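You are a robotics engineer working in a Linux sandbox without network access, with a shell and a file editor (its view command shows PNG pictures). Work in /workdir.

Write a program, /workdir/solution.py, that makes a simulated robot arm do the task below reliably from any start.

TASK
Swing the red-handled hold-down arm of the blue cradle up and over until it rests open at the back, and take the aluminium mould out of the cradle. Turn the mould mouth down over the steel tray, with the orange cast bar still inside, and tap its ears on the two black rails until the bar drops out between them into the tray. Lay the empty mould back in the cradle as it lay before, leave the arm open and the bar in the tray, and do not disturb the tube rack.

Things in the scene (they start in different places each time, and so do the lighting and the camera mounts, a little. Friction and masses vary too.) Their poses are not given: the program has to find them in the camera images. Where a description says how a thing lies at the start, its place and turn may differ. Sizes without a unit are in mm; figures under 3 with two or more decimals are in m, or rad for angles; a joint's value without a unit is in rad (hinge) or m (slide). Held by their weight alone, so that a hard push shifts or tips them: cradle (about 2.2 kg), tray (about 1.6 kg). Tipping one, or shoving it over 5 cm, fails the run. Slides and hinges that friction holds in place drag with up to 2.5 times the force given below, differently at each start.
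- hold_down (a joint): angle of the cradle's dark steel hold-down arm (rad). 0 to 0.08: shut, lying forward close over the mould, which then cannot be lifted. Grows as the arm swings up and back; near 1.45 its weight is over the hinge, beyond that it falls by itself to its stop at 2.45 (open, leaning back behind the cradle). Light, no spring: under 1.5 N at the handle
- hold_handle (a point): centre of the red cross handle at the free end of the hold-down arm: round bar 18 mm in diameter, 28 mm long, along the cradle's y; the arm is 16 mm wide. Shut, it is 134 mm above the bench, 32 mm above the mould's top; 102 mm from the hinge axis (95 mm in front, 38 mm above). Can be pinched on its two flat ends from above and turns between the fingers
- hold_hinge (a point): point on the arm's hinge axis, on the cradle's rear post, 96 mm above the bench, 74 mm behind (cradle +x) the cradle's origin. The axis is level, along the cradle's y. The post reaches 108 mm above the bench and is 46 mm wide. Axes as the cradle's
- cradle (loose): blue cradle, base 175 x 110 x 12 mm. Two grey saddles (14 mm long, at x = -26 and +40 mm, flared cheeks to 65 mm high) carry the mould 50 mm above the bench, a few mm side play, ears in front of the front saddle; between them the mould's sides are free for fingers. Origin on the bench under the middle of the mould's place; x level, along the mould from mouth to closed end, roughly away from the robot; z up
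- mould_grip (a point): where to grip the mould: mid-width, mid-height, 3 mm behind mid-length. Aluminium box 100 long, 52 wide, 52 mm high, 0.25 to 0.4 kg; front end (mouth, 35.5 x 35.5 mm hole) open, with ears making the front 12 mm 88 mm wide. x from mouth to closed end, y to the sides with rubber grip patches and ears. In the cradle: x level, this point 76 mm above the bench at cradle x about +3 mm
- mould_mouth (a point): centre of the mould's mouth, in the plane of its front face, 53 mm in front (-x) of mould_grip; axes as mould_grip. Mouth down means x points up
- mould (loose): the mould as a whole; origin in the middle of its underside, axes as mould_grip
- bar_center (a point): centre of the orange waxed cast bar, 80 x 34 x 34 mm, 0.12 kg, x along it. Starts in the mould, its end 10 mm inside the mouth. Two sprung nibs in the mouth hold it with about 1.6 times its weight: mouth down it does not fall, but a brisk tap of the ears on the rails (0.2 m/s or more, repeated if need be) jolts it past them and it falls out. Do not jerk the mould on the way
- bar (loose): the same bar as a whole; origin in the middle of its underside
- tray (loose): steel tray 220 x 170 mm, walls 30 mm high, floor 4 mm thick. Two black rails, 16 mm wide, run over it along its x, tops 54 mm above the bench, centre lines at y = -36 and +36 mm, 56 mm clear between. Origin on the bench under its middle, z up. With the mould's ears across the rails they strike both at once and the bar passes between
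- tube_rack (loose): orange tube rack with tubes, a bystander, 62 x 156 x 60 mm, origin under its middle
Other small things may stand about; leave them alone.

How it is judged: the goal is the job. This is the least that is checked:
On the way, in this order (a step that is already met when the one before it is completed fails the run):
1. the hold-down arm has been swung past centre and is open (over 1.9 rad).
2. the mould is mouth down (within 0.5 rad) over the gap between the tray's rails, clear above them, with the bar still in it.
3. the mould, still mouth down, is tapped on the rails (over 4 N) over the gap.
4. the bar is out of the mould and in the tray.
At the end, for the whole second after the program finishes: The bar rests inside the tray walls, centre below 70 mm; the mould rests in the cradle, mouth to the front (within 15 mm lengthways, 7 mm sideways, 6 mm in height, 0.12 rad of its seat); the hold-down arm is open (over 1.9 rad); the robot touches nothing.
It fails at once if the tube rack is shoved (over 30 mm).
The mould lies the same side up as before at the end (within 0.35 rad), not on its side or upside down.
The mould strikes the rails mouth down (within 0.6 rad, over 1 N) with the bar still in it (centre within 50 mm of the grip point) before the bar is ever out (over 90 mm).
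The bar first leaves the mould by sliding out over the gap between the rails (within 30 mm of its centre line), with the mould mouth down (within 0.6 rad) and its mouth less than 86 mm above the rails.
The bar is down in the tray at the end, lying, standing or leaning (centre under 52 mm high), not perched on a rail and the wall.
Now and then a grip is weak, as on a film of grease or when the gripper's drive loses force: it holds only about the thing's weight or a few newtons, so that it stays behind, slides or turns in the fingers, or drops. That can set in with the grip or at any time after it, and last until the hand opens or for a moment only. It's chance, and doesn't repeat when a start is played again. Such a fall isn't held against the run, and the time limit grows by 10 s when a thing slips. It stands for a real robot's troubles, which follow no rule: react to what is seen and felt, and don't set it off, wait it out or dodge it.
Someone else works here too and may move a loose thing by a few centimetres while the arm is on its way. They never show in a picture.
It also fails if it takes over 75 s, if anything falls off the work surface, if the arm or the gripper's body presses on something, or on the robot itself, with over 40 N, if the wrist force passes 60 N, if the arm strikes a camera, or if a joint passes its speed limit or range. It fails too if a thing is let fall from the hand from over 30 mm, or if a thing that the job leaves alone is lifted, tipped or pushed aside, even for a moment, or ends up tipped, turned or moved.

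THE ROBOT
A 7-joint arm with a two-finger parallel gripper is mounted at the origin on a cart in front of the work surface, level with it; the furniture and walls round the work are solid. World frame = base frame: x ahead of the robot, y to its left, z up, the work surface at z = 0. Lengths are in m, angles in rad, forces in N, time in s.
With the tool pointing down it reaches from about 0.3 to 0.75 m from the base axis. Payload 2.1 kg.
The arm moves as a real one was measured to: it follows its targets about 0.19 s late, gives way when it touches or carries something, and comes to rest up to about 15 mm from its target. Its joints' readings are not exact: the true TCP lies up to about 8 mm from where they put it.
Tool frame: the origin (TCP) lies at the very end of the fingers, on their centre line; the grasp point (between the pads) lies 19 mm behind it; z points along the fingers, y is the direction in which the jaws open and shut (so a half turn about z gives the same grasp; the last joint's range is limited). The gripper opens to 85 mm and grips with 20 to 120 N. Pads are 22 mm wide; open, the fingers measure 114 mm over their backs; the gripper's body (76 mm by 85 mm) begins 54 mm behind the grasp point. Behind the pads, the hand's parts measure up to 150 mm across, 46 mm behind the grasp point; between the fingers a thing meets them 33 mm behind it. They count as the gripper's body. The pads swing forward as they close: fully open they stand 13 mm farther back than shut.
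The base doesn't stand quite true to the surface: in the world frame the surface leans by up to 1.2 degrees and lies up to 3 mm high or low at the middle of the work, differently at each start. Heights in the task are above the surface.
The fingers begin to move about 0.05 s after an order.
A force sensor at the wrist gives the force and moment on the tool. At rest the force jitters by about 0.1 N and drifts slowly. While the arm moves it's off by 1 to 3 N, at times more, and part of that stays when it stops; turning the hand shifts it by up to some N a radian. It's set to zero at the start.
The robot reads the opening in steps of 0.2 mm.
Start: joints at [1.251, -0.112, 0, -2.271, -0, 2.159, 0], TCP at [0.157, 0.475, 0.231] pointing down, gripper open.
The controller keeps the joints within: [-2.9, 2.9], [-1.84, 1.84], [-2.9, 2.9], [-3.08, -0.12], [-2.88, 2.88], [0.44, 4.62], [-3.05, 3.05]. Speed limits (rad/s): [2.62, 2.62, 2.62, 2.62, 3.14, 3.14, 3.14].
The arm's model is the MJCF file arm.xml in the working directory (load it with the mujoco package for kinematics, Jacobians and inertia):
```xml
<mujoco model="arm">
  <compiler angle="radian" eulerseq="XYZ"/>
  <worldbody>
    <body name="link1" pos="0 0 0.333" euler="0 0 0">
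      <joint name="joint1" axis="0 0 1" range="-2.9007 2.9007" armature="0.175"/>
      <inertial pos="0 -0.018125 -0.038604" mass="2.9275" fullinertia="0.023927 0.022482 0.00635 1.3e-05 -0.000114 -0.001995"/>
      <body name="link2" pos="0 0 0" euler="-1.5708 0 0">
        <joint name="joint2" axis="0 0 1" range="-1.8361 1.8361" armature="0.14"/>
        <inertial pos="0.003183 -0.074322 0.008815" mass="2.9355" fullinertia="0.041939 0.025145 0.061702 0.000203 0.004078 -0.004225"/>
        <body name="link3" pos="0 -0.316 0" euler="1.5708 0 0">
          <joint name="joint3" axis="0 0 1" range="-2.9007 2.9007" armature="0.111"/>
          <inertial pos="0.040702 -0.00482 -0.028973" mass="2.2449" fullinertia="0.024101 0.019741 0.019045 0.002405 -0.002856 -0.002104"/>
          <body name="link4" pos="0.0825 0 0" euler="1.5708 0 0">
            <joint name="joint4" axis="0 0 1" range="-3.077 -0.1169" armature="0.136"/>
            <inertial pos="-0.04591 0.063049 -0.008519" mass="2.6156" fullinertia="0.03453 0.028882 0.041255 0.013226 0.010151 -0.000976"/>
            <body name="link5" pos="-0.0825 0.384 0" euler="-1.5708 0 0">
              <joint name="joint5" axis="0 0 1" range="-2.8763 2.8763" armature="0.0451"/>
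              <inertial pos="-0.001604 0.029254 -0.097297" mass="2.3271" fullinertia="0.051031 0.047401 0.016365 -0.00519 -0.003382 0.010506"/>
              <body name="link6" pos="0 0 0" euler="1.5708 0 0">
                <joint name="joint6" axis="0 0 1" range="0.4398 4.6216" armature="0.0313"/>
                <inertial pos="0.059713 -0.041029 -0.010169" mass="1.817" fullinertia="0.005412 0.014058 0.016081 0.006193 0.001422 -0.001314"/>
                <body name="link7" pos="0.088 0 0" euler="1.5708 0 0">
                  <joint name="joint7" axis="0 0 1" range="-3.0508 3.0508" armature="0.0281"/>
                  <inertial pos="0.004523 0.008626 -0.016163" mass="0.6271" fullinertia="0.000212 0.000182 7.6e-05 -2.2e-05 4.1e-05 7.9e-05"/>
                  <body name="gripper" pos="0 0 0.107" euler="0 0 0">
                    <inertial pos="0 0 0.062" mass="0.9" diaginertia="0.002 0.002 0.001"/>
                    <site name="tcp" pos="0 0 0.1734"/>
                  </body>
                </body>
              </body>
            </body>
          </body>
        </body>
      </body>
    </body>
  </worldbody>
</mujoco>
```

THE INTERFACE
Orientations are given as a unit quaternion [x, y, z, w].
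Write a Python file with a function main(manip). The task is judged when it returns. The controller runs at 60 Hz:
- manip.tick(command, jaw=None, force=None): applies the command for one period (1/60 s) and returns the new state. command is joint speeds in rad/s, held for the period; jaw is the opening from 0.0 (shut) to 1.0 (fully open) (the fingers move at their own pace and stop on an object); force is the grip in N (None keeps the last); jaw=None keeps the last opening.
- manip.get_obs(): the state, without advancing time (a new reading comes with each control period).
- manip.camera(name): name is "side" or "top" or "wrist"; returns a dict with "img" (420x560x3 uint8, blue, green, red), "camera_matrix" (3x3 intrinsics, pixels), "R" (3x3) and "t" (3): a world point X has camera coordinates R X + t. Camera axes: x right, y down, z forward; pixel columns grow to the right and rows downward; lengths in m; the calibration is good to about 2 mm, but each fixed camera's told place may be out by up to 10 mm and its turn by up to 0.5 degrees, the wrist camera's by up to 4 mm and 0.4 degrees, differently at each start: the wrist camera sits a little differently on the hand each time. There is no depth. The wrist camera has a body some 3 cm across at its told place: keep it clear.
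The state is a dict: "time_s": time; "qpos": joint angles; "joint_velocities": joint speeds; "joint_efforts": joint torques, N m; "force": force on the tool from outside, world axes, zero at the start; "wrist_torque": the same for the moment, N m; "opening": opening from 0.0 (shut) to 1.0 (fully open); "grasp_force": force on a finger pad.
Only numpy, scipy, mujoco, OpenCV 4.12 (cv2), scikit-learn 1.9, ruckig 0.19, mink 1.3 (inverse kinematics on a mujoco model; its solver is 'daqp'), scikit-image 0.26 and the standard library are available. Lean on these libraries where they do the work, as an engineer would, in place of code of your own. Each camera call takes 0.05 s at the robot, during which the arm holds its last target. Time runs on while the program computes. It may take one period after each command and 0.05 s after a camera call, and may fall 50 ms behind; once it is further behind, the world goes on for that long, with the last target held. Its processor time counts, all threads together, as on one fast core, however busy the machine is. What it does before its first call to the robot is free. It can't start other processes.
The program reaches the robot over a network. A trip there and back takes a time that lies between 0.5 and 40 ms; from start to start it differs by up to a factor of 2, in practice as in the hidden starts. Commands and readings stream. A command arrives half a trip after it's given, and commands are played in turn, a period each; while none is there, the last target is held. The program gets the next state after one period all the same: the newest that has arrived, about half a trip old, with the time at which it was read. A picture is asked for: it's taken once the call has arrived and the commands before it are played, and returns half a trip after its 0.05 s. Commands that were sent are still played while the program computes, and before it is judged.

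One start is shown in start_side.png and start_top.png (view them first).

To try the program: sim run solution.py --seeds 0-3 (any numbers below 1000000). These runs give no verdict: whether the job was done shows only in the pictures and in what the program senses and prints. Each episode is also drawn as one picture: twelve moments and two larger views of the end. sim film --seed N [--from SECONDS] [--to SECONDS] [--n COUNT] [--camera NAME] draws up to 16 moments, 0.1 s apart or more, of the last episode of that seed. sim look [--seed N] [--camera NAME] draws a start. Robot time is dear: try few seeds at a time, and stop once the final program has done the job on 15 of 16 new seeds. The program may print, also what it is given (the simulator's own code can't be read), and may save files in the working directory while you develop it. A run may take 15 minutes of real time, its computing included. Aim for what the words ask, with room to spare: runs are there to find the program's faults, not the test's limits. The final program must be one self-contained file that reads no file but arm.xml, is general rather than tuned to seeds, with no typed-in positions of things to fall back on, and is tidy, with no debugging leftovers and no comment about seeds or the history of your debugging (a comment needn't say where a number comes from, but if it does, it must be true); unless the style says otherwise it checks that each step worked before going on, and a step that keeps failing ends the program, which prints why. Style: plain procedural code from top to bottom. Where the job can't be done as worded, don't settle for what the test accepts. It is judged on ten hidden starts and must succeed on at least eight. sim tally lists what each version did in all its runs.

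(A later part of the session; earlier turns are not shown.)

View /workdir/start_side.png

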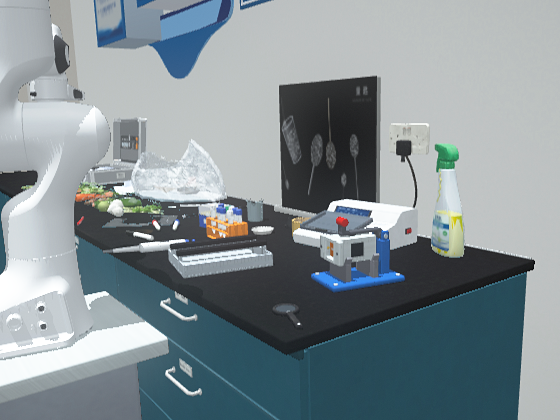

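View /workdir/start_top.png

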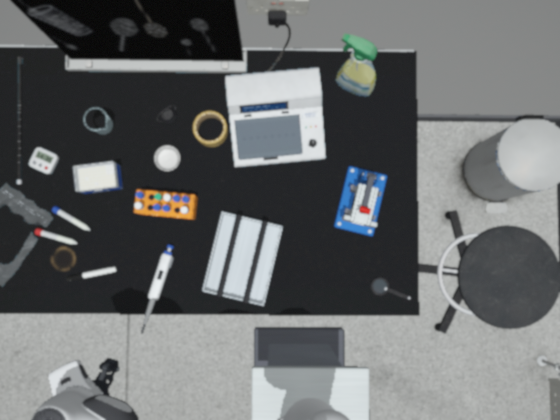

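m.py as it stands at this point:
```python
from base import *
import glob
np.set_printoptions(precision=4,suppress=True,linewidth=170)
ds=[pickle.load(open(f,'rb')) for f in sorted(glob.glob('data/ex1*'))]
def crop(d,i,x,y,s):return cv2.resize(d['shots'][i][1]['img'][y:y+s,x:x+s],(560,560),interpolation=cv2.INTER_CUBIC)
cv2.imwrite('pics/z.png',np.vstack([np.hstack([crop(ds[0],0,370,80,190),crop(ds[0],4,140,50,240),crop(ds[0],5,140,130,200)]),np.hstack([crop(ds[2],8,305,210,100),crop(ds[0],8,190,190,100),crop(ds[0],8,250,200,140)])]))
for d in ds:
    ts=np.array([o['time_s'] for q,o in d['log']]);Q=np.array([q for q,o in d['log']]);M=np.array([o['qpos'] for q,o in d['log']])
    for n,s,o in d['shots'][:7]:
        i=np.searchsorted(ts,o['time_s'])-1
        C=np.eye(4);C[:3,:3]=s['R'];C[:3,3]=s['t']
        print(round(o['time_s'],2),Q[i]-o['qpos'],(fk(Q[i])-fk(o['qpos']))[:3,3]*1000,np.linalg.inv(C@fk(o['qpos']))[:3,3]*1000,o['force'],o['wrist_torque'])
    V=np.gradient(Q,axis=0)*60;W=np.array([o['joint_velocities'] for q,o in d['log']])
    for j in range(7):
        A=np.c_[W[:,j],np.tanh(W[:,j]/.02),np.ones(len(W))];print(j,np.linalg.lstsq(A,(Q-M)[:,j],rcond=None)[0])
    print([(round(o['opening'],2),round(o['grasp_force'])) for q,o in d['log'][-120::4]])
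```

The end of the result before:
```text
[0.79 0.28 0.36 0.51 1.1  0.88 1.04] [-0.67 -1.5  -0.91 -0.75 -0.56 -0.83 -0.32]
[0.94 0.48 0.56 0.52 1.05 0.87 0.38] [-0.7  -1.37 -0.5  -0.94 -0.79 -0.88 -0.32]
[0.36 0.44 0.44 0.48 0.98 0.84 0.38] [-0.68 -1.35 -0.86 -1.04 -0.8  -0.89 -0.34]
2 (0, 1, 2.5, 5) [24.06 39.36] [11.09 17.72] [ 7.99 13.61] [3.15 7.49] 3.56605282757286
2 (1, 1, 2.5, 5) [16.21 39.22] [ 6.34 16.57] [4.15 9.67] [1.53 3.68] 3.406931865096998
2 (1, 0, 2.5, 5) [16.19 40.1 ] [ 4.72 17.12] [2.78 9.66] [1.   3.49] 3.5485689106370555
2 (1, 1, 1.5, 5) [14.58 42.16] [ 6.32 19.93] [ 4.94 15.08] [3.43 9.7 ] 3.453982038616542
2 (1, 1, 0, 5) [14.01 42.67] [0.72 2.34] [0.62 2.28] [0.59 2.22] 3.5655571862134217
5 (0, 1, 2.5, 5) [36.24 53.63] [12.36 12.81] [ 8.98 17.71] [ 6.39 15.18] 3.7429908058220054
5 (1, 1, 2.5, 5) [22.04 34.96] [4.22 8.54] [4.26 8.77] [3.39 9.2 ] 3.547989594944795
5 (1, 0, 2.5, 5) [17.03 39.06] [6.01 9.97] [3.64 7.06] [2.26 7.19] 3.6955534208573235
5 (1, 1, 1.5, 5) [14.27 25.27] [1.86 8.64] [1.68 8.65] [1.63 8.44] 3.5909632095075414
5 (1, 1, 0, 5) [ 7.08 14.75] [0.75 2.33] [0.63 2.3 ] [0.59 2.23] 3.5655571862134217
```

```bash
cd /workdir; cat > solution.py <<'E'
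"""Open the cradle, tap the cast bar out of the mould into the tray, and lay the mould back.

Poses are 4x4 matrices. The mould's frame is at its grip point. The top camera gives the rough
layout; before each contact the wrist camera measures the thing from close by, with the hand
already turned as it will be at the contact, so that the arm's own errors mostly cancel.
"""
import itertools
from collections import deque

import cv2
import mink
import mujoco
import numpy as np
import ruckig
from numpy.linalg import inv, norm
from scipy.spatial.transform import Rotation

cv2.setNumThreads(1)

# ---------------------------------------------------------------- geometry


def pose(x=0.0, y=0.0, z=0.0, yaw=0.0, pitch=0.0, roll=0.0):
    T = np.eye(4)
    T[:3, :3] = Rotation.from_euler("ZYX", [yaw, pitch, roll]).as_matrix()
    T[:3, 3] = x, y, z
    return T


def shifts(twists):
    """One pose for each row of (translation, rotation vector)."""
    twists = np.atleast_2d(twists)
    T = np.tile(np.eye(4), (len(twists), 1, 1))
    T[:, :3, :3] = Rotation.from_rotvec(twists[:, 3:]).as_matrix()
    T[:, :3, 3] = twists[:, :3]
    return T


def difference(A, B):
    """Translation and rotation vector of pose B in the frame of pose A."""
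    T = inv(A) @ B
    return np.r_[T[:3, 3], Rotation.from_matrix(T[:3, :3]).as_rotvec()]


def apply(T, points):
    return np.asarray(points) @ T[:3, :3].T + T[:3, 3]


def make_shape(tone, spacing, boxes, screens=()):
    """Edge model of a thing from boxes (x0, x1, y0, y1, z0, z1 in mm, contrast).

    Contrast is +1 or -1 if the box has more or less of the tone than its background, 0 if
    that is unknown. Screens are boxes that only hide edges.
    """
    rows = []
    for *span, contrast in boxes:
        span = np.reshape(span, (3, 2))
        for along, i, j in itertools.product(range(3), (0, 1), (0, 1)):
            a, b = (along + 1) % 3, (along + 2) % 3
            count = max(1, round(np.ptp(span[along]) / spacing))
            for s in (np.arange(count) + 0.5) / count:
                point = np.zeros(3)
                point[[along, a, b]] = np.interp(s, (0, 1), span[along]), span[a, i], span[b, j]
                rows.append([*point / 1000, *np.eye(3)[a] * (2 * i - 1), *np.eye(3)[b] * (2 * j - 1), contrast])
    solids = np.reshape([box[:6] for box in (*boxes, *screens)], (-1, 3, 2)) / 1000
    return {"tone": tone, "edges": np.array(rows), "solids": solids}


CRADLE = make_shape("blue", 5, [(-70, 105, -55, 55, 0, 12, 1)],
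                    [(-33, -19, -38, 38, 13, 65), (33, 47, -38, 38, 13, 65), (56, 86, -23, 23, 13, 108)])
TRAY = make_shape("grey", 8, [(-110, 110, -85, 85, 0, 30, 1),
                              (-110, 110, 28, 44, 42, 54, -1), (-110, 110, -44, -28, 42, 54, -1)])
MOULD = make_shape("grey", 3, [(-53, 47, -26, 26, -26, 26, 0), (-53, -41, 26, 44, -26, 26, 0),
                               (-53, -41, -44, -26, -26, 26, 0)])
HAND_SOLIDS = np.reshape([(-38, 38, -75, 75, -110, -68), (-20, 20, 22, 70, -70, -40), (-20, 20, -70, -22, -70, -40),
                          (-13, 13, 25, 42, -45, 0), (-13, 13, -42, -25, -45, 0)], (-1, 3, 2)) / 1000

HINGE = np.array([0.074, 0.0, 0.096])
HINGE_TO_HANDLE = np.array([-0.095, 0.0, 0.038])
RELEASE_ANGLE = 2.33
RAIL_TOP = 0.054
MOUTH = 0.053
CARRY_HEIGHT = 0.155
TAP_CLEARANCE = 0.06
SEAT = pose(0.003, 0, 0.076)
ON_RAILS = pose(0, 0, RAIL_TOP + MOUTH, pitch=-np.pi / 2)
# The hand leans towards the closed end, so that wrist and camera stay high when the mouth is down.
GRASP = pose(-0.002, 0, 0.008, pitch=0.38, roll=np.pi) @ pose(z=0.021)

# ---------------------------------------------------------------- the arm

DT = 1 / 60
MODEL = mujoco.MjModel.from_xml_path("arm.xml")
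DATA = mujoco.MjData(MODEL)
CONFIG = mink.Configuration(MODEL)
LIMITS = [mink.ConfigurationLimit(MODEL, min_distance_from_limits=0.1)]
TOOL_TASK = mink.FrameTask("tcp", "site", position_cost=1.0, orientation_cost=0.3, lm_damping=0.1)
POINT_TASK = mink.FrameTask("tcp", "site", position_cost=1.0, orientation_cost=0.05)
POSTURE_TASK = mink.PostureTask(MODEL, cost=np.array([0, 0, 2, 0, 1, 0, 0.5]) * 1e-3, gain=0.3)
POSTURE_TASK.set_target(np.zeros(7))

# Approximate model of the arm's servo: springs and dampers in the joints and at the flange.
JOINT_STIFFNESS = np.diag([40.0, 30, 50, 25, 35, 25, 10])
JOINT_DAMPING = np.diag([4.0, 6, 5, 5, 3, 2, 1])
FLANGE_STIFFNESS = np.diag([400.0] * 3 + [15] * 3)
FLANGE_DAMPING = np.diag([37.0] * 3 + [2] * 3)
JOINT_FRICTION = np.array([0.6, 0.8, 0.5, 0.65, 0.8, 0.75, 0.3])
DELAY_TICKS = 4
COMMAND_LIMIT = 0.85 * np.array([2.62] * 4 + [3.14] * 3)

robot = {}  # the connection, the latest reading and the state of the tracking controller
scene = {}  # world poses of "cradle", "tray" and "mould"; "held" is the mould's pose in the hand


def tool_pose(q):
    CONFIG.update(q)
    return CONFIG.get_transform_frame_to_world("tcp", "site").as_matrix()


def solve(T, q, tasks=(TOOL_TASK,), rounds=3, damping=1e-4):
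    CONFIG.update(q)
    tasks[0].set_target(mink.SE3.from_matrix(T))
    for _ in range(rounds):
        CONFIG.integrate_inplace(mink.solve_ik(CONFIG, tasks, 1.0, "daqp", damping=damping, limits=LIMITS), 1.0)
    return CONFIG.q


def natural_joints(T):
    """Joints for a tool pose with the elbow up and the wrist not flipped."""
    bearing = np.arctan2(T[1, 3], T[0, 3])
    lean = np.arctan2(T[0, 2] * np.cos(bearing) + T[1, 2] * np.sin(bearing), -T[2, 2])
    start = np.array([bearing, 0.2, 0, -2.2, 0, 2.4 + 1.3 * lean, 0])
    return solve(T, start, (TOOL_TASK, POSTURE_TASK), 40, 1e-6)


def connect(manip):
    obs = manip.get_obs()
    q = np.array(obs["qpos"])
    robot.update(manip=manip, obs=obs, path=deque([q] * 12, 12), target=q, lead=np.zeros(7), trim=np.zeros(7),
                 rub=np.zeros(7), load=0.0, jaw=1.0, grip=20.0)
    shot = manip.camera("wrist")
    robot["mount"] = np.vstack([np.column_stack([shot["R"], shot["t"]]), [0, 0, 0, 1]]) @ tool_pose(q)
    scene.update(held=None)


def planned_pose():
    return tool_pose(robot["path"][-1])


def step(q, trim=True):
    """Follow the joint path for one period, leading the servo's lag, friction and sag.

    With trim, what error remains is integrated away while the arm is slow; not for use in contact.
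    """
    path = robot["path"]
    speed, acceleration = (q - path[-1]) / DT, (q - 2 * path[-1] + path[-2]) / DT ** 2
    if trim:
        pace = np.abs(q - path[0]).max() / (len(path) * DT)
        error = path[-DELAY_TICKS] - robot["obs"]["qpos"]
        robot["trim"] = np.clip(robot["trim"] + 3 * DT * error / (1 + (pace / 0.2) ** 2), -0.06, 0.06)
    path.append(q)

    DATA.qpos[:] = q
    mujoco.mj_forward(MODEL, DATA)
    J, tip, inertial = np.zeros((6, 7)), np.zeros((3, 7)), np.zeros(7)
    mujoco.mj_jacBody(MODEL, DATA, J[:3], J[3:], MODEL.body("gripper").id)
    mujoco.mj_jacSite(MODEL, DATA, tip, None, MODEL.site("tcp").id)
    mujoco.mj_mulM(MODEL, DATA, inertial, np.clip(acceleration, -8, 8))
    robot["rub"] = np.clip(robot["rub"] + speed * DT / 0.002, -1, 1)
    torque = ((JOINT_DAMPING + J.T @ FLANGE_DAMPING @ J) @ speed + inertial
              + JOINT_FRICTION * robot["rub"] + tip[2] * robot["load"])
    robot["lead"] += 0.5 * (np.linalg.solve(JOINT_STIFFNESS + J.T @ FLANGE_STIFFNESS @ J, torque) - robot["lead"])

    command = np.clip((q + robot["lead"] + robot["trim"] - robot["target"]) / DT, -COMMAND_LIMIT, COMMAND_LIMIT)
    robot["target"] = robot["target"] + command * DT
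    robot["obs"] = robot["manip"].tick(command, jaw=robot["jaw"], force=robot["grip"])


def wait(seconds, trim=True):
    for _ in range(round(seconds / DT)):
        step(robot["path"][-1], trim)


def force():
    return np.array(robot["obs"]["force"])


def jaw_gap():
    return 0.085 * robot["obs"]["opening"]


def set_jaw(opening, grip=20.0):
    """Order the fingers and wait until they stand still."""
    robot.update(jaw=opening, grip=grip)
    wait(0.15, trim=False)
    for _ in range(12):
        before = jaw_gap()
        wait(0.1, trim=False)
        if abs(jaw_gap() - before) < 0.0005:
            break


def ease(seconds):
    """Minimum-jerk progress from 0 to 1, one value per period."""
    s = np.linspace(0, 1, round(seconds / DT) + 1)[1:]
    return s ** 3 * (10 - 15 * s + 6 * s ** 2)


def move(goal, speed=0.3, turn=1.0, guard=None, trim=True):
    """Take the TCP along a line to the goal. Returns False if a force over the guard stopped it.

    The hand turns as the joints blend, which carries the wrist smoothly through its singularity.
    """
    q0, start, force0 = robot["path"][-1], planned_pose(), force()
    change = difference(start, goal)
    length = norm(change[:3])
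    q1 = solve(goal, natural_joints(goal) if length > 0.15 or norm(change[3:]) > 0.3 else q0, rounds=15)
    if norm(difference(goal, tool_pose(q1))[:3]) > 0.005:
        raise RuntimeError(f"the point {goal[:3, 3].round(3)} is out of reach")
    for s in ease(max(0.25, length / speed, np.sqrt(length / 0.3), np.abs(q1 - q0).max() / turn)):
        q = q0 + s * (q1 - q0)
        T = tool_pose(q)
        T[:3, 3] = (1 - s) * start[:3, 3] + s * goal[:3, 3]
        step(solve(T, q, (POINT_TASK,)), trim)
        if guard and norm(force() - force0) > guard:
            step(robot["path"][-DELAY_TICKS], trim=False)
            return False
    return True


# ---------------------------------------------------------------- vision

BINS = 16
RNG = np.random.default_rng(0)


def project(shot, points):
    seen = np.asarray(points) @ shot["P"][:, :3].T + shot["P"][:, 3]
    return seen[..., :2] / np.maximum(seen[..., 2:], 0.01)


def cover(shot, T, solids):
    """Mask of the pixels that boxes at pose T take up."""
    mask = np.zeros(shot["img"].shape[:2], np.uint8)
    for box in solids:
        corners = project(shot, apply(T, list(itertools.product(*box))))
        cv2.fillConvexPoly(mask, cv2.convexHull(corners.astype(np.int32)), 1)
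    return mask


def without(shot, T, solids):
    """The picture with the pixels of boxes at pose T marked as hidden."""
    return {**shot, "clear": shot["clear"] & (1 - cv2.dilate(cover(shot, T, solids), np.ones((7, 7)))), "maps": {}}


def develop(shot):
    """Add the projection and the colour measures to a picture."""
    blue, green, red = cv2.split(cv2.GaussianBlur(shot["img"].astype(np.float32), (0, 0), 0.7))
    view = np.vstack([np.column_stack([shot["R"], shot["t"]]), [0, 0, 0, 1]])
    return {"img": shot["img"], "P": shot["camera_matrix"] @ view[:3], "camera": inv(view), "maps": {},
            "clear": np.ones(blue.shape, np.uint8),
            "blue": np.maximum(blue - red, 0), "grey": np.minimum(blue, red),
            "red": (red > 1.7 * green) & (red > green + 35) & (green - blue < 0.15 * (red - blue)),
            "orange": (red > 1.7 * blue) & (red > blue + 45) & (np.abs((green - blue) / (red - blue + 1e-3) - 0.45) < 0.2)}


def look(name="wrist", settle=0.25):
    wait(settle)
    return develop(robot["manip"].camera(name))


def scan(shot, mask, height, patches):
    """Pose within the arm's reach where a pattern of weighted rectangles (mm) best fits a mask."""
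    cell, x0, y0, half = 0.004, 0.15, -0.7, 40
    to_picture = shot["P"] @ np.array([[cell, 0, x0], [0, cell, y0], [0, 0, height], [0, 0, 1]])
    plan = cv2.warpPerspective(mask.astype(np.float32), to_picture, (190, 350),
                               flags=cv2.INTER_LINEAR | cv2.WARP_INVERSE_MAP)
    x, y = np.meshgrid(*[np.arange(-half, half + 1) * cell * 1000] * 2)
    fits = []
    for yaw in np.arange(-1.2, 1.21, 0.06):
        u, v = x * np.cos(yaw) + y * np.sin(yaw), y * np.cos(yaw) - x * np.sin(yaw)
        pattern = np.zeros(x.shape, np.float32)
        for u0, u1, v0, v1, weight in patches:
            pattern[(u > u0) & (u < u1) & (v > v0) & (v < v1)] = weight
        _, score, _, (col, row) = cv2.minMaxLoc(cv2.matchTemplate(plan, pattern, cv2.TM_CCORR))
        fits.append((score, x0 + (col + half) * cell, y0 + (row + half) * cell, 0, yaw))
    return pose(*max(fits)[1:])


def visible_edges(shape, T, shot):
    """Edge points that face the camera, their directions, and whether their contrast is known."""
    point, a, b, contrast = np.split(shape["edges"], [3, 6, 9], axis=1)
    solids = shape["solids"]
    ray = apply(inv(T), shot["camera"][:3, 3]) - point
    sees_a, sees_b = (ray * a).sum(1) > 0, (ray * b).sum(1) > 0
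    keep = np.where(contrast[:, 0] == 0, sees_a | sees_b, sees_a ^ sees_b)
    cuts = (solids - (point + 2e-4 * (a + b))[:, None, :, None]) / (ray[:, None, :, None] + 1e-12)
    keep &= ~(np.maximum(cuts.min(3).max(2), 0) < cuts.max(3).min(2)).any(1)
    keep &= (np.abs(point[:, None] - solids.mean(2)) < np.ptp(solids, axis=2) / 2 + 1e-4).all(2).sum(1) == 1
    tangent = np.cross(a, b) * np.where(sees_a, 1, -1)[:, None] * np.where(contrast < 0, -1, 1)
    return point[keep], tangent[keep], contrast[keep, 0] != 0


def edge_pixels(shot, poses, points, tangents):
    """Column, row and direction of the normal of each edge point, for each pose."""
    P = (shot["P"] @ poses).astype(np.float32)
    seen = P[:, :, :3] @ points.T.astype(np.float32) + P[:, :, 3:]
    along = P[:, :, :3] @ tangents.T.astype(np.float32)
    depth = np.maximum(seen[:, 2], 0.01)
    u, v = seen[:, 0] / depth, seen[:, 1] / depth
    return u, v, np.arctan2(u * along[:, 2] - along[:, 0], along[:, 1] - v * along[:, 2])


def edge_distances(shot, tone):
    """Distance to the nearest picture edge, indexed by [contrast known, direction, row, column]."""
    if tone not in shot["maps"]:
        gx, gy = cv2.spatialGradient(shot[tone].astype(np.uint8))
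        rows, cols = np.nonzero(cv2.Canny(gx, gy, 20, 40, L2gradient=True) & shot["clear"])
        angle = np.arctan2(gy[rows, cols], gx[rows, cols])
        maps = np.ones((BINS, *gx.shape), np.uint8)
        for k in range(BINS):
            aligned = np.cos(angle - 2 * np.pi * k / BINS) > np.cos(0.33)
            maps[k, rows[aligned], cols[aligned]] = 0
            maps[k] = cv2.distanceTransform(maps[k], cv2.DIST_L1, 3, dstType=cv2.CV_8U)
        maps[:, [0, -1]] = maps[:, :, [0, -1]] = 255
        shot["maps"][tone] = np.array([np.minimum(maps, np.roll(maps, BINS // 2, 0)), maps])
    return shot["maps"][tone]


def mismatch(shape, poses, shot, edges, reach):
    """Chamfer distance of each pose, each point counting for at most reach pixels."""
    points, tangents, signed = (part[::2] for part in edges)
    maps = edge_distances(shot, shape["tone"])
    u, v, angle = edge_pixels(shot, poses, points, tangents)
    gap = maps[signed.astype(int), np.rint(angle * BINS / (2 * np.pi)).astype(int) % BINS,
               np.clip(v + 0.5, 0, maps.shape[2] - 1).astype(int), np.clip(u + 0.5, 0, maps.shape[3] - 1).astype(int)]
    return np.minimum(gap, reach).sum(1)


def edge_gaps(shape, T, shot, edges):
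    """Pixels from each unhidden edge point to its picture edge, and their slopes with the pose."""
    points, tangents, signed = edges
    if len(points) == 0:
        return np.zeros(0), np.zeros((0, 6))
    u, v, angle = edge_pixels(shot, T @ shifts(np.vstack([np.zeros(6), 1e-3 * np.eye(6)])), points, tangents)
    nx, ny = np.cos(angle[0]), np.sin(angle[0])
    steps = np.arange(-6, 7, dtype=np.float32)
    cols, rows = u[0, :, None] + nx[:, None] * steps, v[0, :, None] + ny[:, None] * steps
    clear = cv2.remap(shot["clear"], cols, rows, cv2.INTER_NEAREST).all(1)
    rise = np.gradient(cv2.remap(shot[shape["tone"]], cols, rows, cv2.INTER_LINEAR), axis=1)
    rise = np.where(signed[:, None], rise, np.abs(rise))
    before, here, after = rise[:, :-2], rise[:, 1:-1], rise[:, 2:]
    peak = (here > before) & (here >= after) & (here > np.maximum(2.5, 0.35 * here.max(1, keepdims=True)))
    place = np.where(peak, steps[1:-1] + (after - before) / np.maximum(2 * (2 * here - before - after), 1e-3), 1e3)
    gap = place[np.arange(len(place)), np.abs(place).argmin(1)]
    slope = ((u[1:] - u[0]) * nx + (v[1:] - v[0]) * ny).T / 1e-3
    return gap[clear], slope[clear]


def refine(shape, T, shots, spread):
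    """Pull a pose onto the picture's edges. Returns it and the share of its outline that was found."""
    free = np.flatnonzero(spread)
    edges = [visible_edges(shape, T, shot) for shot in shots]
    for tolerance in (4, 3, 2, 1.5, 1, 1):
        gap, slope = map(np.concatenate, zip(*(edge_gaps(shape, T, *view) for view in zip(shots, edges))))
        weighted = slope[:, free].T / (1 + (gap / tolerance) ** 2) ** 2
        twist = np.zeros(6)
        twist[free] = np.linalg.solve(weighted @ slope[:, free] + np.diag((2 / spread[free]) ** 2), weighted @ gap)
        T = T @ shifts(twist)[0]
    return T, np.exp(-(gap / 1.5) ** 2).sum() / max(len(gap), 40)


def locate(shape, guess, shots, spread, count=2000):
    """Search round a guess, as far as spread (x, y, z, roll, pitch, yaw) says, and refine the best."""
    spread = np.array(spread, float)
    edges = [visible_edges(shape, guess, shot) for shot in shots]
    twists = RNG.uniform(-1, 1, (count, 6)) * spread
    twists[0] = 0
    for reach, scatter in ((24, 0.2), (14, 0.12), (8, 0.07), (5, 0.04), (4, 0)):
        poses = guess @ shifts(twists)
        order = np.argsort(sum(mismatch(shape, poses, *view, reach) for view in zip(shots, edges)))
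        best = twists[order[:count // 50]]
        twists = np.vstack([best, np.repeat(best, 20, 0) + RNG.normal(size=(20 * len(best), 6)) * spread * scatter])
    return max((refine(shape, T, shots, spread) for T in (guess, *poses[order[:2]])), key=lambda fit: fit[1])


def survey():
    """Find the cradle and the tray in the top picture."""
    shot = look("top", 0)
    spread = (0.01, 0.01, 0, 0, 0, 0.08)
    rough = scan(shot, shot["blue"] > np.maximum(40, 0.6 * shot["grey"]), 0.012,
                 [(-82, 117, -67, 67, -1), (-70, 105, -55, 55, 1), (-50, 105, -30, 30, 0)])
    scene["cradle"], cradle_score = locate(CRADLE, rough, [shot], spread, 300)
    rough = scan(shot, shot["grey"] > 100, 0.04,
                 [(-122, 122, -97, 97, -1), (-110, 110, -85, 85, 1), (-105, 105, 28, 44, -2), (-105, 105, -44, -28, -2)])
    scene["tray"], tray_score = locate(TRAY, rough, [shot], spread, 300)
    if min(cradle_score, tray_score) < 0.3:
        raise RuntimeError("the top camera does not show both the cradle and the tray")
    scene["mould"] = scene["cradle"] @ SEAT


def update(name, shape, shot, spread):
    """Measure the cradle or the tray anew. Returns how far it is from where it was thought to be."""
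    if scene["held"] is not None:
        hand = shot["camera"] @ robot["mount"]
        shot = without(without(shot, hand, HAND_SOLIDS), hand @ scene["held"], MOULD["solids"])
    T, score = locate(shape, scene[name], [shot], spread)
    if score < 0.35:
        return np.inf
    moved = norm(difference(scene[name], T)[:2])
    scene[name] = T
    return moved


def handle_point(angle):
    return HINGE + apply(pose(pitch=angle), HINGE_TO_HANDLE)


def see_handle(shot):
    """The hold-down arm's angle and its handle's place in the cradle's frame, or None if unseen."""
    angles = np.linspace(0, 2.45, 50)
    arc = np.array([handle_point(angle) for angle in angles])
    reach = arc[::3, :, None] + np.array([[-0.02, 0.02], [-0.025, 0.025], [-0.02, 0.02]])
    rows, cols = np.nonzero(shot["red"] & cover(shot, scene["cradle"], reach))
    if len(rows) < 40:
        return None
    eye = apply(inv(scene["cradle"]), shot["camera"][:3, 3])
    ray = np.linalg.solve((shot["P"] @ scene["cradle"])[:, :3], [cols.mean(), rows.mean(), 1])
    nearest = eye + np.outer((arc - eye) @ ray / (ray @ ray), ray)
    best = norm(nearest - arc, axis=1).argmin()
    return angles[best], nearest[best]


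def see_held(shot):
    """Measure how the mould lies in the hand."""
    hand = shot["camera"] @ robot["mount"]
    T, score = locate(MOULD, hand @ scene["held"], [without(shot, hand, HAND_SOLIDS[:3])],
                      (0.015, 0.004, 0.012, 0, 0.3, 0.02))
    scene["held"] = inv(hand) @ T


def bar_in_tray(shot):
    below = np.array([[[-0.105, 0.105], [-0.05, 0.05], [0.004, 0.04]]])
    return (shot["orange"] & cover(shot, scene["tray"], below)).sum() > 300


# ---------------------------------------------------------------- the job


def report(text):
    print(f"{robot['obs']['time_s']:5.1f} s: {text}")


def pinch_pose(point, angle):
    """The hand on the handle. It leans outwards as the arm opens, to stay within reach."""
    return scene["cradle"] @ pose(*point, pitch=-0.15 * angle, roll=np.pi) @ pose(z=0.013)


def swing_handle(angle, point):
    """Pinch the handle and lead it round the hinge, giving way to forces across its path."""
    force0 = force()
    set_jaw(0.0)
    offset = point - handle_point(angle)
    for s in ease(0.8 + RELEASE_ANGLE - angle):
        now = angle + s * (RELEASE_ANGLE - angle)
        push = scene["cradle"][:3, :3].T @ (force() - force0)
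        if abs(jaw_gap() - 0.028) > 0.006 or norm(push) > 14:
            break
        tangent = np.cross([0, 1, 0], handle_point(now) - HINGE) / norm(HINGE_TO_HANDLE)
        across = push - tangent * (push @ tangent)
        offset += 0.004 * DT * (across - np.clip(across, -1, 1))
        step(solve(pinch_pose(handle_point(now) + offset, now), robot["path"][-1]), trim=False)
    set_jaw(0.75)
    move(pose(z=0.06) @ planned_pose())


def open_hold_down():
    robot["jaw"] = 0.75
    move(pose(z=0.075) @ pinch_pose(handle_point(0), 0))
    rough = scene["cradle"]
    update("cradle", CRADLE, look(), (0.07, 0.07, 0.012, 0, 0, 0.3))
    scene["tray"] = pose(*(scene["cradle"] - rough)[:3, 3]) @ scene["tray"]
    angle = 0.0
    for _ in range(5):
        move(pose(z=0.04) @ pinch_pose(handle_point(angle), angle))
        shot = look()
        if update("cradle", CRADLE, shot, (0.05, 0.05, 0.006, 0, 0, 0.3)) > 0.008:
            continue
        angle, point = see_handle(shot)
        if not move(pinch_pose(point, angle), speed=0.06, guard=6):
            continue
        wait(0.2)
        swing_handle(angle, point)
        angle, point = see_handle(look(settle=0.1))
        if angle > 2.1:
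            report("the hold-down arm is open")
            return
    raise RuntimeError("the hold-down arm would not open")


def take_mould():
    robot["jaw"] = 1.0
    move(pose(z=0.115) @ scene["cradle"] @ SEAT @ GRASP)
    update("cradle", CRADLE, look(), (0.05, 0.05, 0.008, 0, 0, 0.3))
    move(pose(z=0.055) @ scene["cradle"] @ SEAT @ GRASP)
    shot = look()
    update("cradle", CRADLE, shot, (0.05, 0.05, 0.006, 0, 0, 0.3))
    scene["mould"], _ = locate(MOULD, scene["cradle"] @ SEAT, [shot], (0.012, 0.006, 0.005, 0, 0, 0.06))
    scene["seat"] = inv(scene["cradle"]) @ scene["mould"]
    move(scene["mould"] @ GRASP, speed=0.07, guard=7)
    wait(0.2)
    set_jaw(0.0, 100)
    scene["held"] = inv(GRASP)
    see_held(look(settle=0))
    robot["load"] = 4.3
    move(scene["cradle"] @ pose(-0.005, 0, CARRY_HEIGHT) @ inv(scene["held"]), speed=0.1, guard=20)
    see_held(look(settle=0.1))


def tap():
    """Strike the rails with the ears at a steady speed, and rest there while the bar falls."""
    start = planned_pose()
    drop = (start @ scene["held"])[2, 3] - (scene["tray"] @ ON_RAILS)[2, 3]
    order, stroke = ruckig.InputParameter(1), ruckig.Trajectory(1)
    order.target_position, order.max_velocity, order.max_acceleration, order.max_jerk = [drop + 0.022], [0.3], [3.5], [150]
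    ruckig.Ruckig(1).calculate(order, stroke)
    force0, peak = force(), 0.0
    for t in np.arange(DT, stroke.duration + 0.3, DT):
        step(solve(pose(z=-stroke.at_time(min(t, stroke.duration))[0][0]) @ start, robot["path"][-1]), trim=False)
        peak = max(peak, force()[2] - force0[2])
    move(start, speed=0.08, trim=False)
    return peak


def empty_mould():
    move(scene["tray"] @ pose(-0.02, 0, CARRY_HEIGHT + 0.015) @ inv(scene["held"]), speed=0.22)
    shot = look()
    see_held(shot)
    update("tray", TRAY, shot, (0.06, 0.06, 0.01, 0, 0, 0.3))
    for _ in range(5):
        for _ in range(3):
            move(pose(z=TAP_CLEARANCE) @ scene["tray"] @ ON_RAILS @ inv(scene["held"]), turn=0.8)
            shot = look()
            see_held(shot)
            update("tray", TRAY, shot, (0.03, 0.04, 0.008, 0.02, 0.02, 0.2))
            error = difference(scene["tray"] @ ON_RAILS, shot["camera"] @ robot["mount"] @ scene["held"])
            if abs(error[1]) < 0.003 and norm(error[3:]) < 0.05:
                break
        report(f"tapped with {tap():.0f} N")
        if bar_in_tray(look()):
            robot["load"] = 3.2
            report("the bar is in the tray")
            return
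    raise RuntimeError("the bar would not come out")


def return_mould():
    move(scene["tray"] @ pose(0, 0, 0.18) @ inv(scene["held"]))
    move(scene["cradle"] @ pose(-0.01, 0, CARRY_HEIGHT + 0.01) @ inv(scene["held"]), speed=0.22)
    for height in (0.03, -0.006):
        shot = look()
        see_held(shot)
        update("cradle", CRADLE, shot, (0.05, 0.05, 0, 0, 0, 0.3))
        move(scene["cradle"] @ pose(-0.002, 0, height) @ scene["seat"] @ inv(scene["held"]), speed=0.05, guard=9, trim=height > 0)
    robot["load"] = 0.0
    wait(0.2, trim=False)
    set_jaw(1.0)
    scene["held"] = None
    move(pose(z=0.08) @ planned_pose(), speed=0.12)
    shot = look()
    update("cradle", CRADLE, shot, (0.05, 0.05, 0.006, 0, 0, 0.3))
    scene["mould"], _ = locate(MOULD, scene["cradle"] @ SEAT, [shot], (0.012, 0.006, 0.005, 0.1, 0.1, 0.06))


def main(manip):
    connect(manip)
    try:
        survey()
        open_hold_down()
        take_mould()
        empty_mould()
        return_mould()
    except RuntimeError as reason:
        report(f"stopped: {reason}")
E
cat > harness.py <<'E'

import pickle as _pk, time as _tm, traceback as _tb
np.set_printoptions(precision=1,suppress=True,linewidth=170)
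_main,_locate,_see_handle=main,locate,see_handle
_L=dict(log=[],shots=[],fits=[])
class _M:
    def __init__(s,m):s.m=m
    def get_obs(s):return s.m.get_obs()
    def tick(s,c,**k):
        if '_fault' in globals():k=_fault(k)
        o=s.m.tick(c,**k);_L['log'].append((robot['path'][-1],o));return o
    def camera(s,n):
        c=s.m.camera(n);_L['shots'].append((n,c,robot['obs'],dict(scene)));return c
def locate(shape,guess,shots,spread,*a,**k):
    T,q=_locate(shape,guess,shots,spread,*a,**k);n=[n for n in('CRADLE','TRAY','MOULD') if globals()[n] is shape][0]
    _L['fits'].append((len(_L['shots'])-1,n,guess,T,q,spread))
    if VERB:print(f"   {robot['obs']['time_s']:.1f} #{len(_L['shots'])-1} {n} {difference(guess,T)*1000} q={q:.2f} gap={jaw_gap()*1000:.1f} gf={robot['obs']['grasp_force']:.0f}")
    return T,q
def see_handle(*a):
    r=_see_handle(*a)
    if VERB:print('   handle',r and (round(r[0],2),(r[1]-handle_point(r[0]))*1000))
    return r
def main(manip):
    try:_main(_M(manip))
    except Exception:print(_tb.format_exc())
    f=f'data/r{_tm.time_ns()//1000%10**7}.pkl';_L['mount']=robot['mount'];_pk.dump(_L,open(f,'wb'));print(f)
E
cat > dev.sh <<'E'
(cat solution.py; echo "VERB=${V:-1}"; cat harness.py $2) > dev.py; sim run dev.py --seeds $1 | grep -v "drawn, pic" | tee -a runs.txt
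E
cat > show.py <<'E'
import sys,pickle
from solution import *
import solution as S
d=pickle.load(open(f'data/r{sys.argv[1]}.pkl','rb'));ims=[]
for i,(n,c,o,sc) in enumerate(d['shots']):
    if len(sys.argv)>2 and not int(sys.argv[2])<=i<=int(sys.argv[3]):continue
    sh=develop(c);im=c['img'].copy()
    for k,nm,g,T,q,sp in d['fits']:
        if k==i:
            for x,y in project(sh,apply(T,visible_edges(getattr(S,nm),T,sh)[0])):cv2.circle(im,(int(x+.5),int(y+.5)),1,(0,255,0) if nm=='MOULD' else (0,0,255),-1)
    cv2.putText(im,f"#{i} {o['time_s']:.1f}",(5,20),0,.6,(0,255,255),2);ims.append(cv2.resize(im,(480,360),interpolation=cv2.INTER_AREA))
while len(ims)%4:ims.append(ims[0]*0)
cv2.imwrite('pics/z.png',np.vstack([np.hstack(ims[i:i+4]) for i in range(0,len(ims),4)]))
E
cat > t5.py <<'E'
from solution import *
import solution as S,time
np.set_printoptions(precision=2,suppress=True,linewidth=190)
Q=[]
def st(q,trim=True):robot['path'].append(q);Q.append(q)
S.step=st;robot['obs']={'force':np.zeros(3)}
for x,y,yaw in itertools.product((.45,.62),(-.22,0,.25),(-.35,.35)):
    Y=pose(x,y,0,yaw);robot['path']=[natural_joints(Y@pose(z=.17)@GRASP)];Q.clear();t=time.time()
    move(pose(z=.06)@Y@ON_RAILS@GRASP,turn=.8);n=len(Q);t=time.time()-t
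    roll=max(abs(tool_pose(q)[2,1]) for q in Q)
    move(Y@ON_RAILS@GRASP);A=np.array(Q);tool_pose(Q[-1])
    print(x,y,yaw,Q[0],Q[-1],n,round(t/n*1000,1),abs(np.diff(A,axis=0)).max().round(3)*60,round(roll,2),CONFIG.data.xpos[6],CONFIG.data.xpos[4])
E
python3 t5.py
```

```text
0.45 -0.22 -0.35 [-0.44  0.25 -0.   -1.97 -0.03  1.84 -0.07] [-1.53  1.12  0.85 -2.79 -0.21  4.52 -0.93] 201 0.2 2.1599999999999997 0.09 [ 0.22 -0.06  0.15] [ 0.07 -0.31  0.42]
0.45 -0.22 0.35 [-0.34  0.18 -0.01 -2.08 -0.26  1.96 -0.57] [-0.96  0.77 -0.08 -2.35 -1.37  4.38  0.03] 180 0.2 1.74 0.43 [ 0.19 -0.32  0.12] [ 0.16 -0.23  0.5 ]
0.45 0 -0.35 [-0.06  0.1   0.   -2.19  0.12  1.92  0.24] [ 0.74  0.78 -0.28 -2.85  0.7   4.52  0.49] 195 0.2 4.08 0.24 [0.17 0.06 0.13] [0.22 0.17 0.5 ]
0.45 0 0.35 [ 0.06  0.1  -0.   -2.19 -0.12  1.92 -0.24] [-0.74  0.78  0.28 -2.85 -0.7   4.52 -0.49] 195 0.2 4.08 0.24 [ 0.17 -0.06  0.13] [ 0.22 -0.17  0.5 ]
0.45 0.25 -0.35 [ 0.39  0.21  0.01 -2.04  0.27  1.96  0.61] [ 0.98  0.8   0.1  -2.25  1.43  4.39 -0.11] 181 0.2 1.8599999999999999 0.46 [0.19 0.36 0.12] [0.15 0.24 0.49]
0.45 0.25 0.35 [ 0.48  0.29  0.   -1.92  0.05  1.83  0.11] [ 1.21  0.83 -0.51 -2.73  0.3   4.52  0.49] 200 0.2 1.98 0.11 [0.2  0.12 0.13] [0.14 0.25 0.49]
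0.62 -0.22 -0.35 [-0.34  0.78  0.   -1.13  0.    1.53  0.01] [-0.33  0.78 -0.   -2.33  0.02  4.3  -0.  ] 201 0.2 1.5 0.01 [ 0.36 -0.12  0.12] [ 0.26 -0.09  0.5 ]
0.62 -0.22 0.35 [-0.25  0.69 -0.02 -1.29 -0.2   1.67 -0.56] [-0.67  0.92 -0.09 -1.89 -1.21  4.26  0.36] 193 0.2 3.0599999999999996 0.52 [ 0.37 -0.35  0.12] [ 0.23 -0.19  0.46]
0.62 0 -0.35 [-0.05  0.6   0.01 -1.43  0.11  1.67  0.28] [ 0.28  0.77 -0.01 -2.35  0.62  4.31 -0.  ] 192 0.2 1.6199999999999999 0.25 [0.36 0.1  0.12] [0.27 0.08 0.5 ]
0.62 0 0.35 [ 0.05  0.6  -0.01 -1.43 -0.11  1.67 -0.28] [-0.28  0.77  0.01 -2.35 -0.62  4.31  0.  ] 192 0.2 1.6199999999999999 0.25 [ 0.36 -0.1   0.12] [ 0.27 -0.08  0.5 ]
0.62 0.25 -0.35 [ 0.29  0.72  0.02 -1.24  0.21  1.65  0.6 ] [ 0.7   0.96  0.11 -1.78  1.27  4.27 -0.44] 195 0.2 3.7800000000000002 0.55 [0.37 0.38 0.13] [0.23 0.2  0.45]
0.62 0.25 0.35 [ 0.38  0.83  0.   -1.03  0.01  1.49  0.03] [ 0.41  0.79 -0.   -2.3   0.06  4.27 -0.  ] 202 0.2 1.5 0.03 [0.36 0.15 0.12] [0.26 0.11 0.5 ]
```

```bash
cd /workdir; ls; python3 - <<'E'
s=open('solution.py').read()
s=s.replace('''ON_RAILS = pose(0, 0, RAIL_TOP + MOUTH, pitch=-np.pi / 2)\n''','')
s=s.replace('pitch=0.38, roll','pitch=0.43, roll').replace('min_distance_from_limits=0.1','min_distance_from_limits=0.07')
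s=s.replace('''def tap():''','''def tap_place():
    """The mould's pose on the rails, in the tray's frame.

    Close to the robot the wrist runs out of travel, so there it is farther along and leans a little.
    """
    tray = scene["tray"]
    along = np.clip(0.54 - tray[:2, 3] @ tray[:2, 0], -0.01, 0.04)
    for lean in np.arange(0.06, 0.3, 0.04):
        place = pose(along, 0, RAIL_TOP + 0.026 * np.sin(lean), pitch=lean - np.pi / 2) @ pose(x=MOUTH)
        if natural_joints(tray @ place @ inv(scene["held"]))[5] < 4.42:
            break
    return place


def tap(place):''').replace('ON_RAILS','place').replace('tap():.0f','tap(place):.0f')
s=s.replace('''        for _ in range(3):
            move(pose(z=TAP''','''        for _ in range(3):
            place = tap_place()
            move(pose(z=TAP''')
open('solution.py','w').write(s)
s=open('t5.py').read()
s=s.replace("Q.clear();","Q.clear();scene.update(tray=Y,held=inv(GRASP));ON_RAILS=tap_place();").replace("n,round(t/n*1000,1),","n,round(ON_RAILS[0,0],2),abs(np.diff(A,axis=0)).max(1).argmax(),")
open('t5.py','w').write(s)
E
python3 t5.py
```

```text
arm.xml
base.py
data
dev.sh
ex1.py
grab.py
harness.py
m.py
pics
show.py
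solution.py
start_side.png
start_top.png
t.py
t2.py
t3.py
t4.py
t5.py
vis.py
0.45 -0.22 -0.35 [-0.44  0.29 -0.   -1.92 -0.04  1.78 -0.07] [-0.55  0.61  0.01 -2.69 -0.17  4.38 -0.04] 185 0.06 106 1.5599999999999998 0.06 [ 0.23 -0.14  0.15] [ 0.21 -0.13  0.54]
0.45 -0.22 0.35 [-0.33  0.22 -0.01 -2.04 -0.28  1.9  -0.55] [-0.87  0.69 -0.06 -2.34 -1.32  4.23  0.13] 172 0.06 99 1.74 0.44 [ 0.23 -0.31  0.15] [ 0.17 -0.21  0.52]
0.45 0 -0.35 [-0.06  0.14  0.   -2.14  0.12  1.86  0.23] [ 0.32  0.56 -0.03 -2.79  0.58  4.35  0.15] 176 0.1 101 1.74 0.2 [0.23 0.07 0.16] [0.23 0.07 0.56]
0.45 0 0.35 [ 0.06  0.14 -0.   -2.14 -0.12  1.86 -0.23] [-0.32  0.56  0.03 -2.79 -0.58  4.35 -0.15] 176 0.1 101 1.74 0.2 [ 0.23 -0.07  0.16] [ 0.23 -0.07  0.56]
0.45 0.25 -0.35 [ 0.37  0.24  0.01 -2.    0.3   1.9   0.59] [ 0.89  0.72  0.08 -2.24  1.4   4.23 -0.21] 174 0.06 99 1.7999999999999998 0.47 [0.24 0.35 0.15] [0.16 0.21 0.52]
0.45 0.25 0.35 [ 0.48  0.33  0.   -1.86  0.06  1.76  0.11] [ 0.65  0.62 -0.01 -2.67  0.26  4.36  0.05] 184 0.06 104 1.6199999999999999 0.1 [0.22 0.16 0.15] [0.2  0.15 0.54]
0.62 -0.22 -0.35 [-0.34  0.85  0.   -1.    0.    1.42  0.01] [-0.33  0.67 -0.   -2.39  0.02  4.15 -0.  ] 196 0.06 103 1.44 0.01 [ 0.35 -0.12  0.15] [ 0.25 -0.09  0.53]
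0.62 -0.22 0.35 [-0.24  0.74 -0.02 -1.22 -0.22  1.59 -0.56] [-0.61  0.88 -0.09 -1.82 -1.27  4.1   0.51] 187 0.06 109 3.48 0.56 [ 0.41 -0.34  0.16] [ 0.24 -0.18  0.47]
0.62 0 -0.35 [-0.06  0.65  0.01 -1.35  0.12  1.59  0.27] [ 0.3   0.67 -0.02 -2.41  0.65  4.16 -0.03] 186 0.06 108 1.5599999999999998 0.27 [0.35 0.1  0.15] [0.25 0.08 0.53]
0.62 0 0.35 [ 0.06  0.65 -0.01 -1.35 -0.12  1.59 -0.27] [-0.3   0.67  0.02 -2.41 -0.65  4.16  0.03] 186 0.06 108 1.5599999999999998 0.27 [ 0.35 -0.1   0.15] [ 0.25 -0.08  0.53]
0.62 0.25 -0.35 [ 0.27  0.77  0.03 -1.16  0.24  1.58  0.6 ] [ 0.62  0.93  0.13 -1.69  1.34  4.12 -0.61] 190 0.06 110 4.38 0.6 [0.42 0.38 0.17] [0.24 0.18 0.46]
0.62 0.25 0.35 [ 0.38  0.92  0.   -0.88  0.01  1.37  0.03] [ 0.41  0.69 -0.   -2.36  0.06  4.12 -0.  ] 198 0.06 104 1.44 0.03 [0.35 0.15 0.15] [0.24 0.11 0.53]
```

```bash
cd /workdir; sed -i 's/step(solve(T, q, (POINT_TASK,)), trim)/step(solve(T, q, (POINT_TASK,), damping=5e-3), trim)/' solution.py; python3 t5.py | cut -c1-16,100-; sh dev.sh 0-1
```

```text
0.45 -0.22 -0.350.04] 185 0.06 99 1.8599999999999999 0.07 [ 0.23 -0.14  0.15] [ 0.21 -0.13  0.54]
0.45 -0.22 0.35 .13] 172 0.06 86 2.04 0.43 [ 0.23 -0.31  0.15] [ 0.17 -0.21  0.52]
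0.45 0 -0.35 [-0] 176 0.1 92 1.98 0.23 [0.23 0.07 0.16] [0.23 0.07 0.56]
0.45 0 0.35 [ 0. 176 0.1 92 1.98 0.23 [ 0.23 -0.07  0.16] [ 0.23 -0.07  0.56]
0.45 0.25 -0.35 .21] 174 0.06 87 2.04 0.44 [0.24 0.35 0.15] [0.16 0.21 0.52]
0.45 0.25 0.35 [05] 184 0.06 99 1.8599999999999999 0.11 [0.22 0.16 0.15] [0.2  0.15 0.54]
0.62 -0.22 -0.350.  ] 196 0.06 107 1.7999999999999998 0.01 [ 0.35 -0.12  0.15] [ 0.25 -0.09  0.53]
0.62 -0.22 0.35 .51] 187 0.06 99 2.1 0.46 [ 0.41 -0.34  0.16] [ 0.24 -0.18  0.47]
0.62 0 -0.35 [-0] 186 0.06 101 1.8599999999999999 0.24 [0.35 0.1  0.15] [0.25 0.08 0.53]
0.62 0 0.35 [ 0. 186 0.06 101 1.8599999999999999 0.24 [ 0.35 -0.1   0.15] [ 0.25 -0.08  0.53]
0.62 0.25 -0.35 .61] 190 0.06 100 2.2199999999999998 0.49 [0.42 0.38 0.17] [0.24 0.18 0.46]
0.62 0.25 0.35 [  ] 198 0.06 108 1.7999999999999998 0.02 [0.35 0.15 0.15] [0.24 0.11 0.53]
seed 0: ran (29.41 s, 0.15 s of it while the program computed)
  peaks (forces smoothed over 0.04 s; joint_speed as a share of its limit): {'wrist_N': 12.09, 'joint_speed': 0.77}
  printed:
       0.0 #1 CRADLE [ 3.3 -2.1  0.   0.   0.   3.5] q=0.83 gap=85.1 gf=0
       0.0 #1 TRAY [ -1.8  -0.    0.    0.    0.  -11.6] q=0.80 gap=85.1 gf=0
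       1.8 #2 CRADLE [ 7.8 -8.   4.5  0.   0.  -0.5] q=0.85 gap=63.7 gf=0
       2.4 #3 CRADLE [-1.2  0.9 -0.3  0.   0.   2.2] q=0.74 gap=63.7 gf=0
       handle (np.float64(0.0), array([-0., -0., -0.]))
       handle (np.float64(2.45), array([1.3, 2.8, 0.6]))
      7.9 s: the hold-down arm is open
       9.0 #5 CRADLE [ 1.2 -6.3 -2.9  0.   0.   2.9] q=0.88 gap=85.1 gf=0
       9.8 #6 CRADLE [-1.6  2.4 -0.4  0.   0.   1.5] q=0.69 gap=85.1 gf=0
       9.8 #6 MOULD [1.5 1.2 1.7 0.  0.  5.5] q=0.78 gap=85.1 gf=0
       11.3 #7 MOULD [-1.1  0.2 -3.1  0.  -7.9  2.2] q=0.73 gap=50.7 gf=106
       12.2 #8 MOULD [ 0.  -0.1 -0.2  0.  -4.3 -1.3] q=0.73 gap=50.7 gf=105
       13.8 #9 MOULD [-0.1 -0.6 -1.  -0.  -4.1 -3.2] q=0.75 gap=50.7 gf=105
       13.8 #9 TRAY [-2.2 -2.1 -1.5  0.   0.   6. ] q=0.40 gap=50.7 gf=105
       17.1 #10 MOULD [-0.2  0.1 -0.6  0.  -0.1  3. ] q=0.61 gap=50.7 gf=105
       17.1 #10 TRAY [ -3.6  19.8   0.7  17.8 -26.3  10.2] q=0.62 gap=50.7 gf=105
       17.7 #11 MOULD [-0.   1.3  0.9  0.   9.9  7. ] q=0.66 gap=50.7 gf=105
       17.7 #11 TRAY [ 0.6 -0.   0.9  7.6 12.3  1.2] q=0.68 gap=50.7 gf=105
       18.2 #12 MOULD [-0.1  0.1  0.5  0.   2.5  2.2] q=0.66 gap=50.7 gf=105
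       18.2 #12 TRAY [-0.3 -0.2 -0.2 -1.  -1.6  1.9] q=0.68 gap=50.7 gf=105
     20.0 s: tapped with 13 N
     20.2 s: the bar is in the tray
       24.3 #14 MOULD [  0.7  -1.    0.1   0.  -18.4  -4.9] q=0.74 gap=50.7 gf=111
       24.3 #14 CRADLE [ 7.7 -1.5  0.   0.   0.  -3.1] q=0.12 gap=50.7 gf=111
       25.7 #15 MOULD [-0.  -0.2 -0.3 -0.  -5.3 -1.7] q=0.75 gap=50.7 gf=111
       25.7 #15 CRADLE [-8.3  0.3  0.   0.   0.  11.7] q=0.12 gap=50.7 gf=111
       28.0 #16 CRADLE [ 0.7 -1.4  0.2  0.   0.  -1.5] q=0.78 gap=85.1 gf=0
       28.0 #16 MOULD [ 3.   1.1  1.5  5.4 -7.2  2.6] q=0.83 gap=85.1 gf=0
    data/r2895393.pkl
seed 1: ran (44.73 s, 0.09 s of it while the program computed)
  peaks (forces smoothed over 0.04 s; joint_speed as a share of its limit): {'wrist_N': 12.76, 'joint_speed': 0.76}
  printed:
       0.0 #1 CRADLE [-0.6 -2.2  0.   0.   0.  30.9] q=0.95 gap=85.1 gf=0
       0.0 #1 TRAY [-1.5  1.8  0.   0.   0.  12.6] q=0.85 gap=85.1 gf=0
       2.9 #2 CRADLE [  4.4 -30.1   3.1   0.    0.   -9.3] q=0.78 gap=63.7 gf=0
       3.6 #3 CRADLE [ 0.3  0.9 -4.2  0.   0.   5.5] q=0.71 gap=63.7 gf=0
       handle (np.float64(0.05), array([ 0.1,  2.5, -0.2]))
       handle (np.float64(2.35), array([2.5, 5.9, 1.1]))
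      9.0 s: the hold-down arm is open
       10.2 #5 CRADLE [-0.6 -5.7  0.3  0.   0.   8.8] q=0.81 gap=85.1 gf=0
       10.9 #6 CRADLE [ 0.5  2.5 -0.8  0.   0.   3.8] q=0.58 gap=85.1 gf=0
       10.9 #6 MOULD [-0.2  2.7  1.2  0.   0.  -0. ] q=0.68 gap=85.1 gf=0
       12.4 #7 MOULD [-1.  -3.3 -1.7  0.  32.5  7.6] q=0.68 gap=50.7 gf=107
       13.3 #8 MOULD [ 10.   -4.9  -2.   -0.2 -41.5 -11.5] q=0.44 gap=0.0 gf=0
       14.9 #9 MOULD [-23.5   1.1 -12.3  -1.2 188.4   0.1] q=0.39 gap=0.0 gf=0
       14.9 #9 TRAY [ 0.8 -1.8 -7.   0.   0.  -0.9] q=0.45 gap=0.0 gf=0
       18.3 #10 MOULD [ -14.1    3.   -16.3   -3.8 -477.8   48.9] q=0.42 gap=0.0 gf=0
       18.3 #10 TRAY [-4.3 18.1  7.5 14.5  0.8 18.8] q=0.73 gap=0.0 gf=0
       19.4 #11 MOULD [ -14.4    0.3   19.6    1.1 -128.2  -25.8] q=0.33 gap=0.0 gf=0
       19.4 #11 TRAY [ 25.9  -5.6   1.3 -19.7  -4.4 -11.6] q=0.77 gap=0.0 gf=0
       21.9 #12 MOULD [ -4.4   4.4  14.1  -2.2 370.8 -30.5] q=0.30 gap=0.0 gf=0
       21.9 #12 TRAY [-23.1 -10.3  -1.3 -15.6   1.3  -8.2] q=0.91 gap=0.0 gf=0
     23.6 s: tapped with 6 N
       26.7 #14 MOULD [ -2.   -1.3  -6.5   0.5 186.9 -26.2] q=0.30 gap=0.0 gf=0
       26.7 #14 TRAY [-0.9 14.1  0.8 21.7 -6.8 12.4] q=0.85 gap=0.0 gf=0
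       27.4 #15 MOULD [ -4.2  -4.5 -22.2   4.6 321.4  21.7] q=0.40 gap=0.0 gf=0
       27.4 #15 TRAY [-1.   2.4 -1.2  4.4 -3.5  2.5] q=0.82 gap=0.0 gf=0
       28.1 #16 MOULD [ 13.2  -0.1 -22.3   0.5 185.1  15.8] q=0.36 gap=0.0 gf=0
       28.1 #16 TRAY [ 0.3  1.6 -1.9  2.2 -2.8  2. ] q=0.73 gap=0.0 gf=0
     29.9 s: tapped with 5 N
       31.2 #18 MOULD [ -14.7    4.1  -10.2    0.  -121.   -18.8] q=0.38 gap=0.0 gf=0
       31.2 #18 TRAY [ -0.2   0.3  -7.6  -4.8  -0.  -12.1] q=0.57 gap=0.0 gf=0
       31.7 #19 MOULD [ -20.1   -2.9   -8.3   -0.7 -203.    18.7] q=0.42 gap=0.0 gf=0
       31.7 #19 TRAY [ 34.5  -0.5   1.4 -11.   14.2  -8. ] q=0.47 gap=0.0 gf=0
       32.5 #20 MOULD [   2.1   -6.5   -0.4   -1.1 -291.2   27.1] q=0.33 gap=0.0 gf=0
       32.5 #20 TRAY [-33.4  -2.7   2.8 -13.7 -22.9   5.7] q=0.24 gap=0.0 gf=0
     34.2 s: tapped with 4 N
       35.1 #22 MOULD [-14.5   2.4  -4.9   1.4 198.4  20.4] q=0.31 gap=0.0 gf=0
       35.1 #22 TRAY [-33.9  -4.    7.7   0.4 -13.1  14.2] q=0.41 gap=0.0 gf=0
       35.9 #23 MOULD [  12.     1.2  -15.3    0.1 -162.2  -29.9] q=0.33 gap=0.0 gf=0
       35.9 #23 TRAY [ -1.7   3.2  -1.2   9.4 -11.9   5.1] q=0.88 gap=0.0 gf=0
       36.8 #24 MOULD [  21.8   -3.6  -12.5   -0.4 -150.7   -8.3] q=0.33 gap=0.0 gf=0
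       36.8 #24 TRAY [ 0.7 -0.5  3.7 -1.3  1.2 -2.4] q=0.86 gap=0.0 gf=0
     38.8 s: tapped with 9 N
       39.8 #26 MOULD [  8.4  -1.4  -8.3   0.8 336.6  21.1] q=0.30 gap=0.0 gf=0
       39.8 #26 TRAY [-0.2 -3.1  1.9 -5.4 13.4 -2.6] q=0.86 gap=0.0 gf=0
       40.7 #27 MOULD [13.2 -0.1 10.3  0.6 72.8 23.7] q=0.39 gap=0.0 gf=0
       40.7 #27 TRAY [ 0.9  3.3 -0.1  5.5  1.9  4. ] q=0.82 gap=0.0 gf=0
       41.5 #28 MOULD [-0.5 -4.1 15.9  0.1 15.4 20.8] q=0.50 gap=0.0 gf=0
       41.5 #28 TRAY [-0.   0.6  0.6  6.6 -3.7 -1.7] q=0.78 gap=0.0 gf=0
     43.1 s: tapped with 5 N
     43.4 s: stopped: the bar would not come out
    data/r286962.pkl
2 run
```

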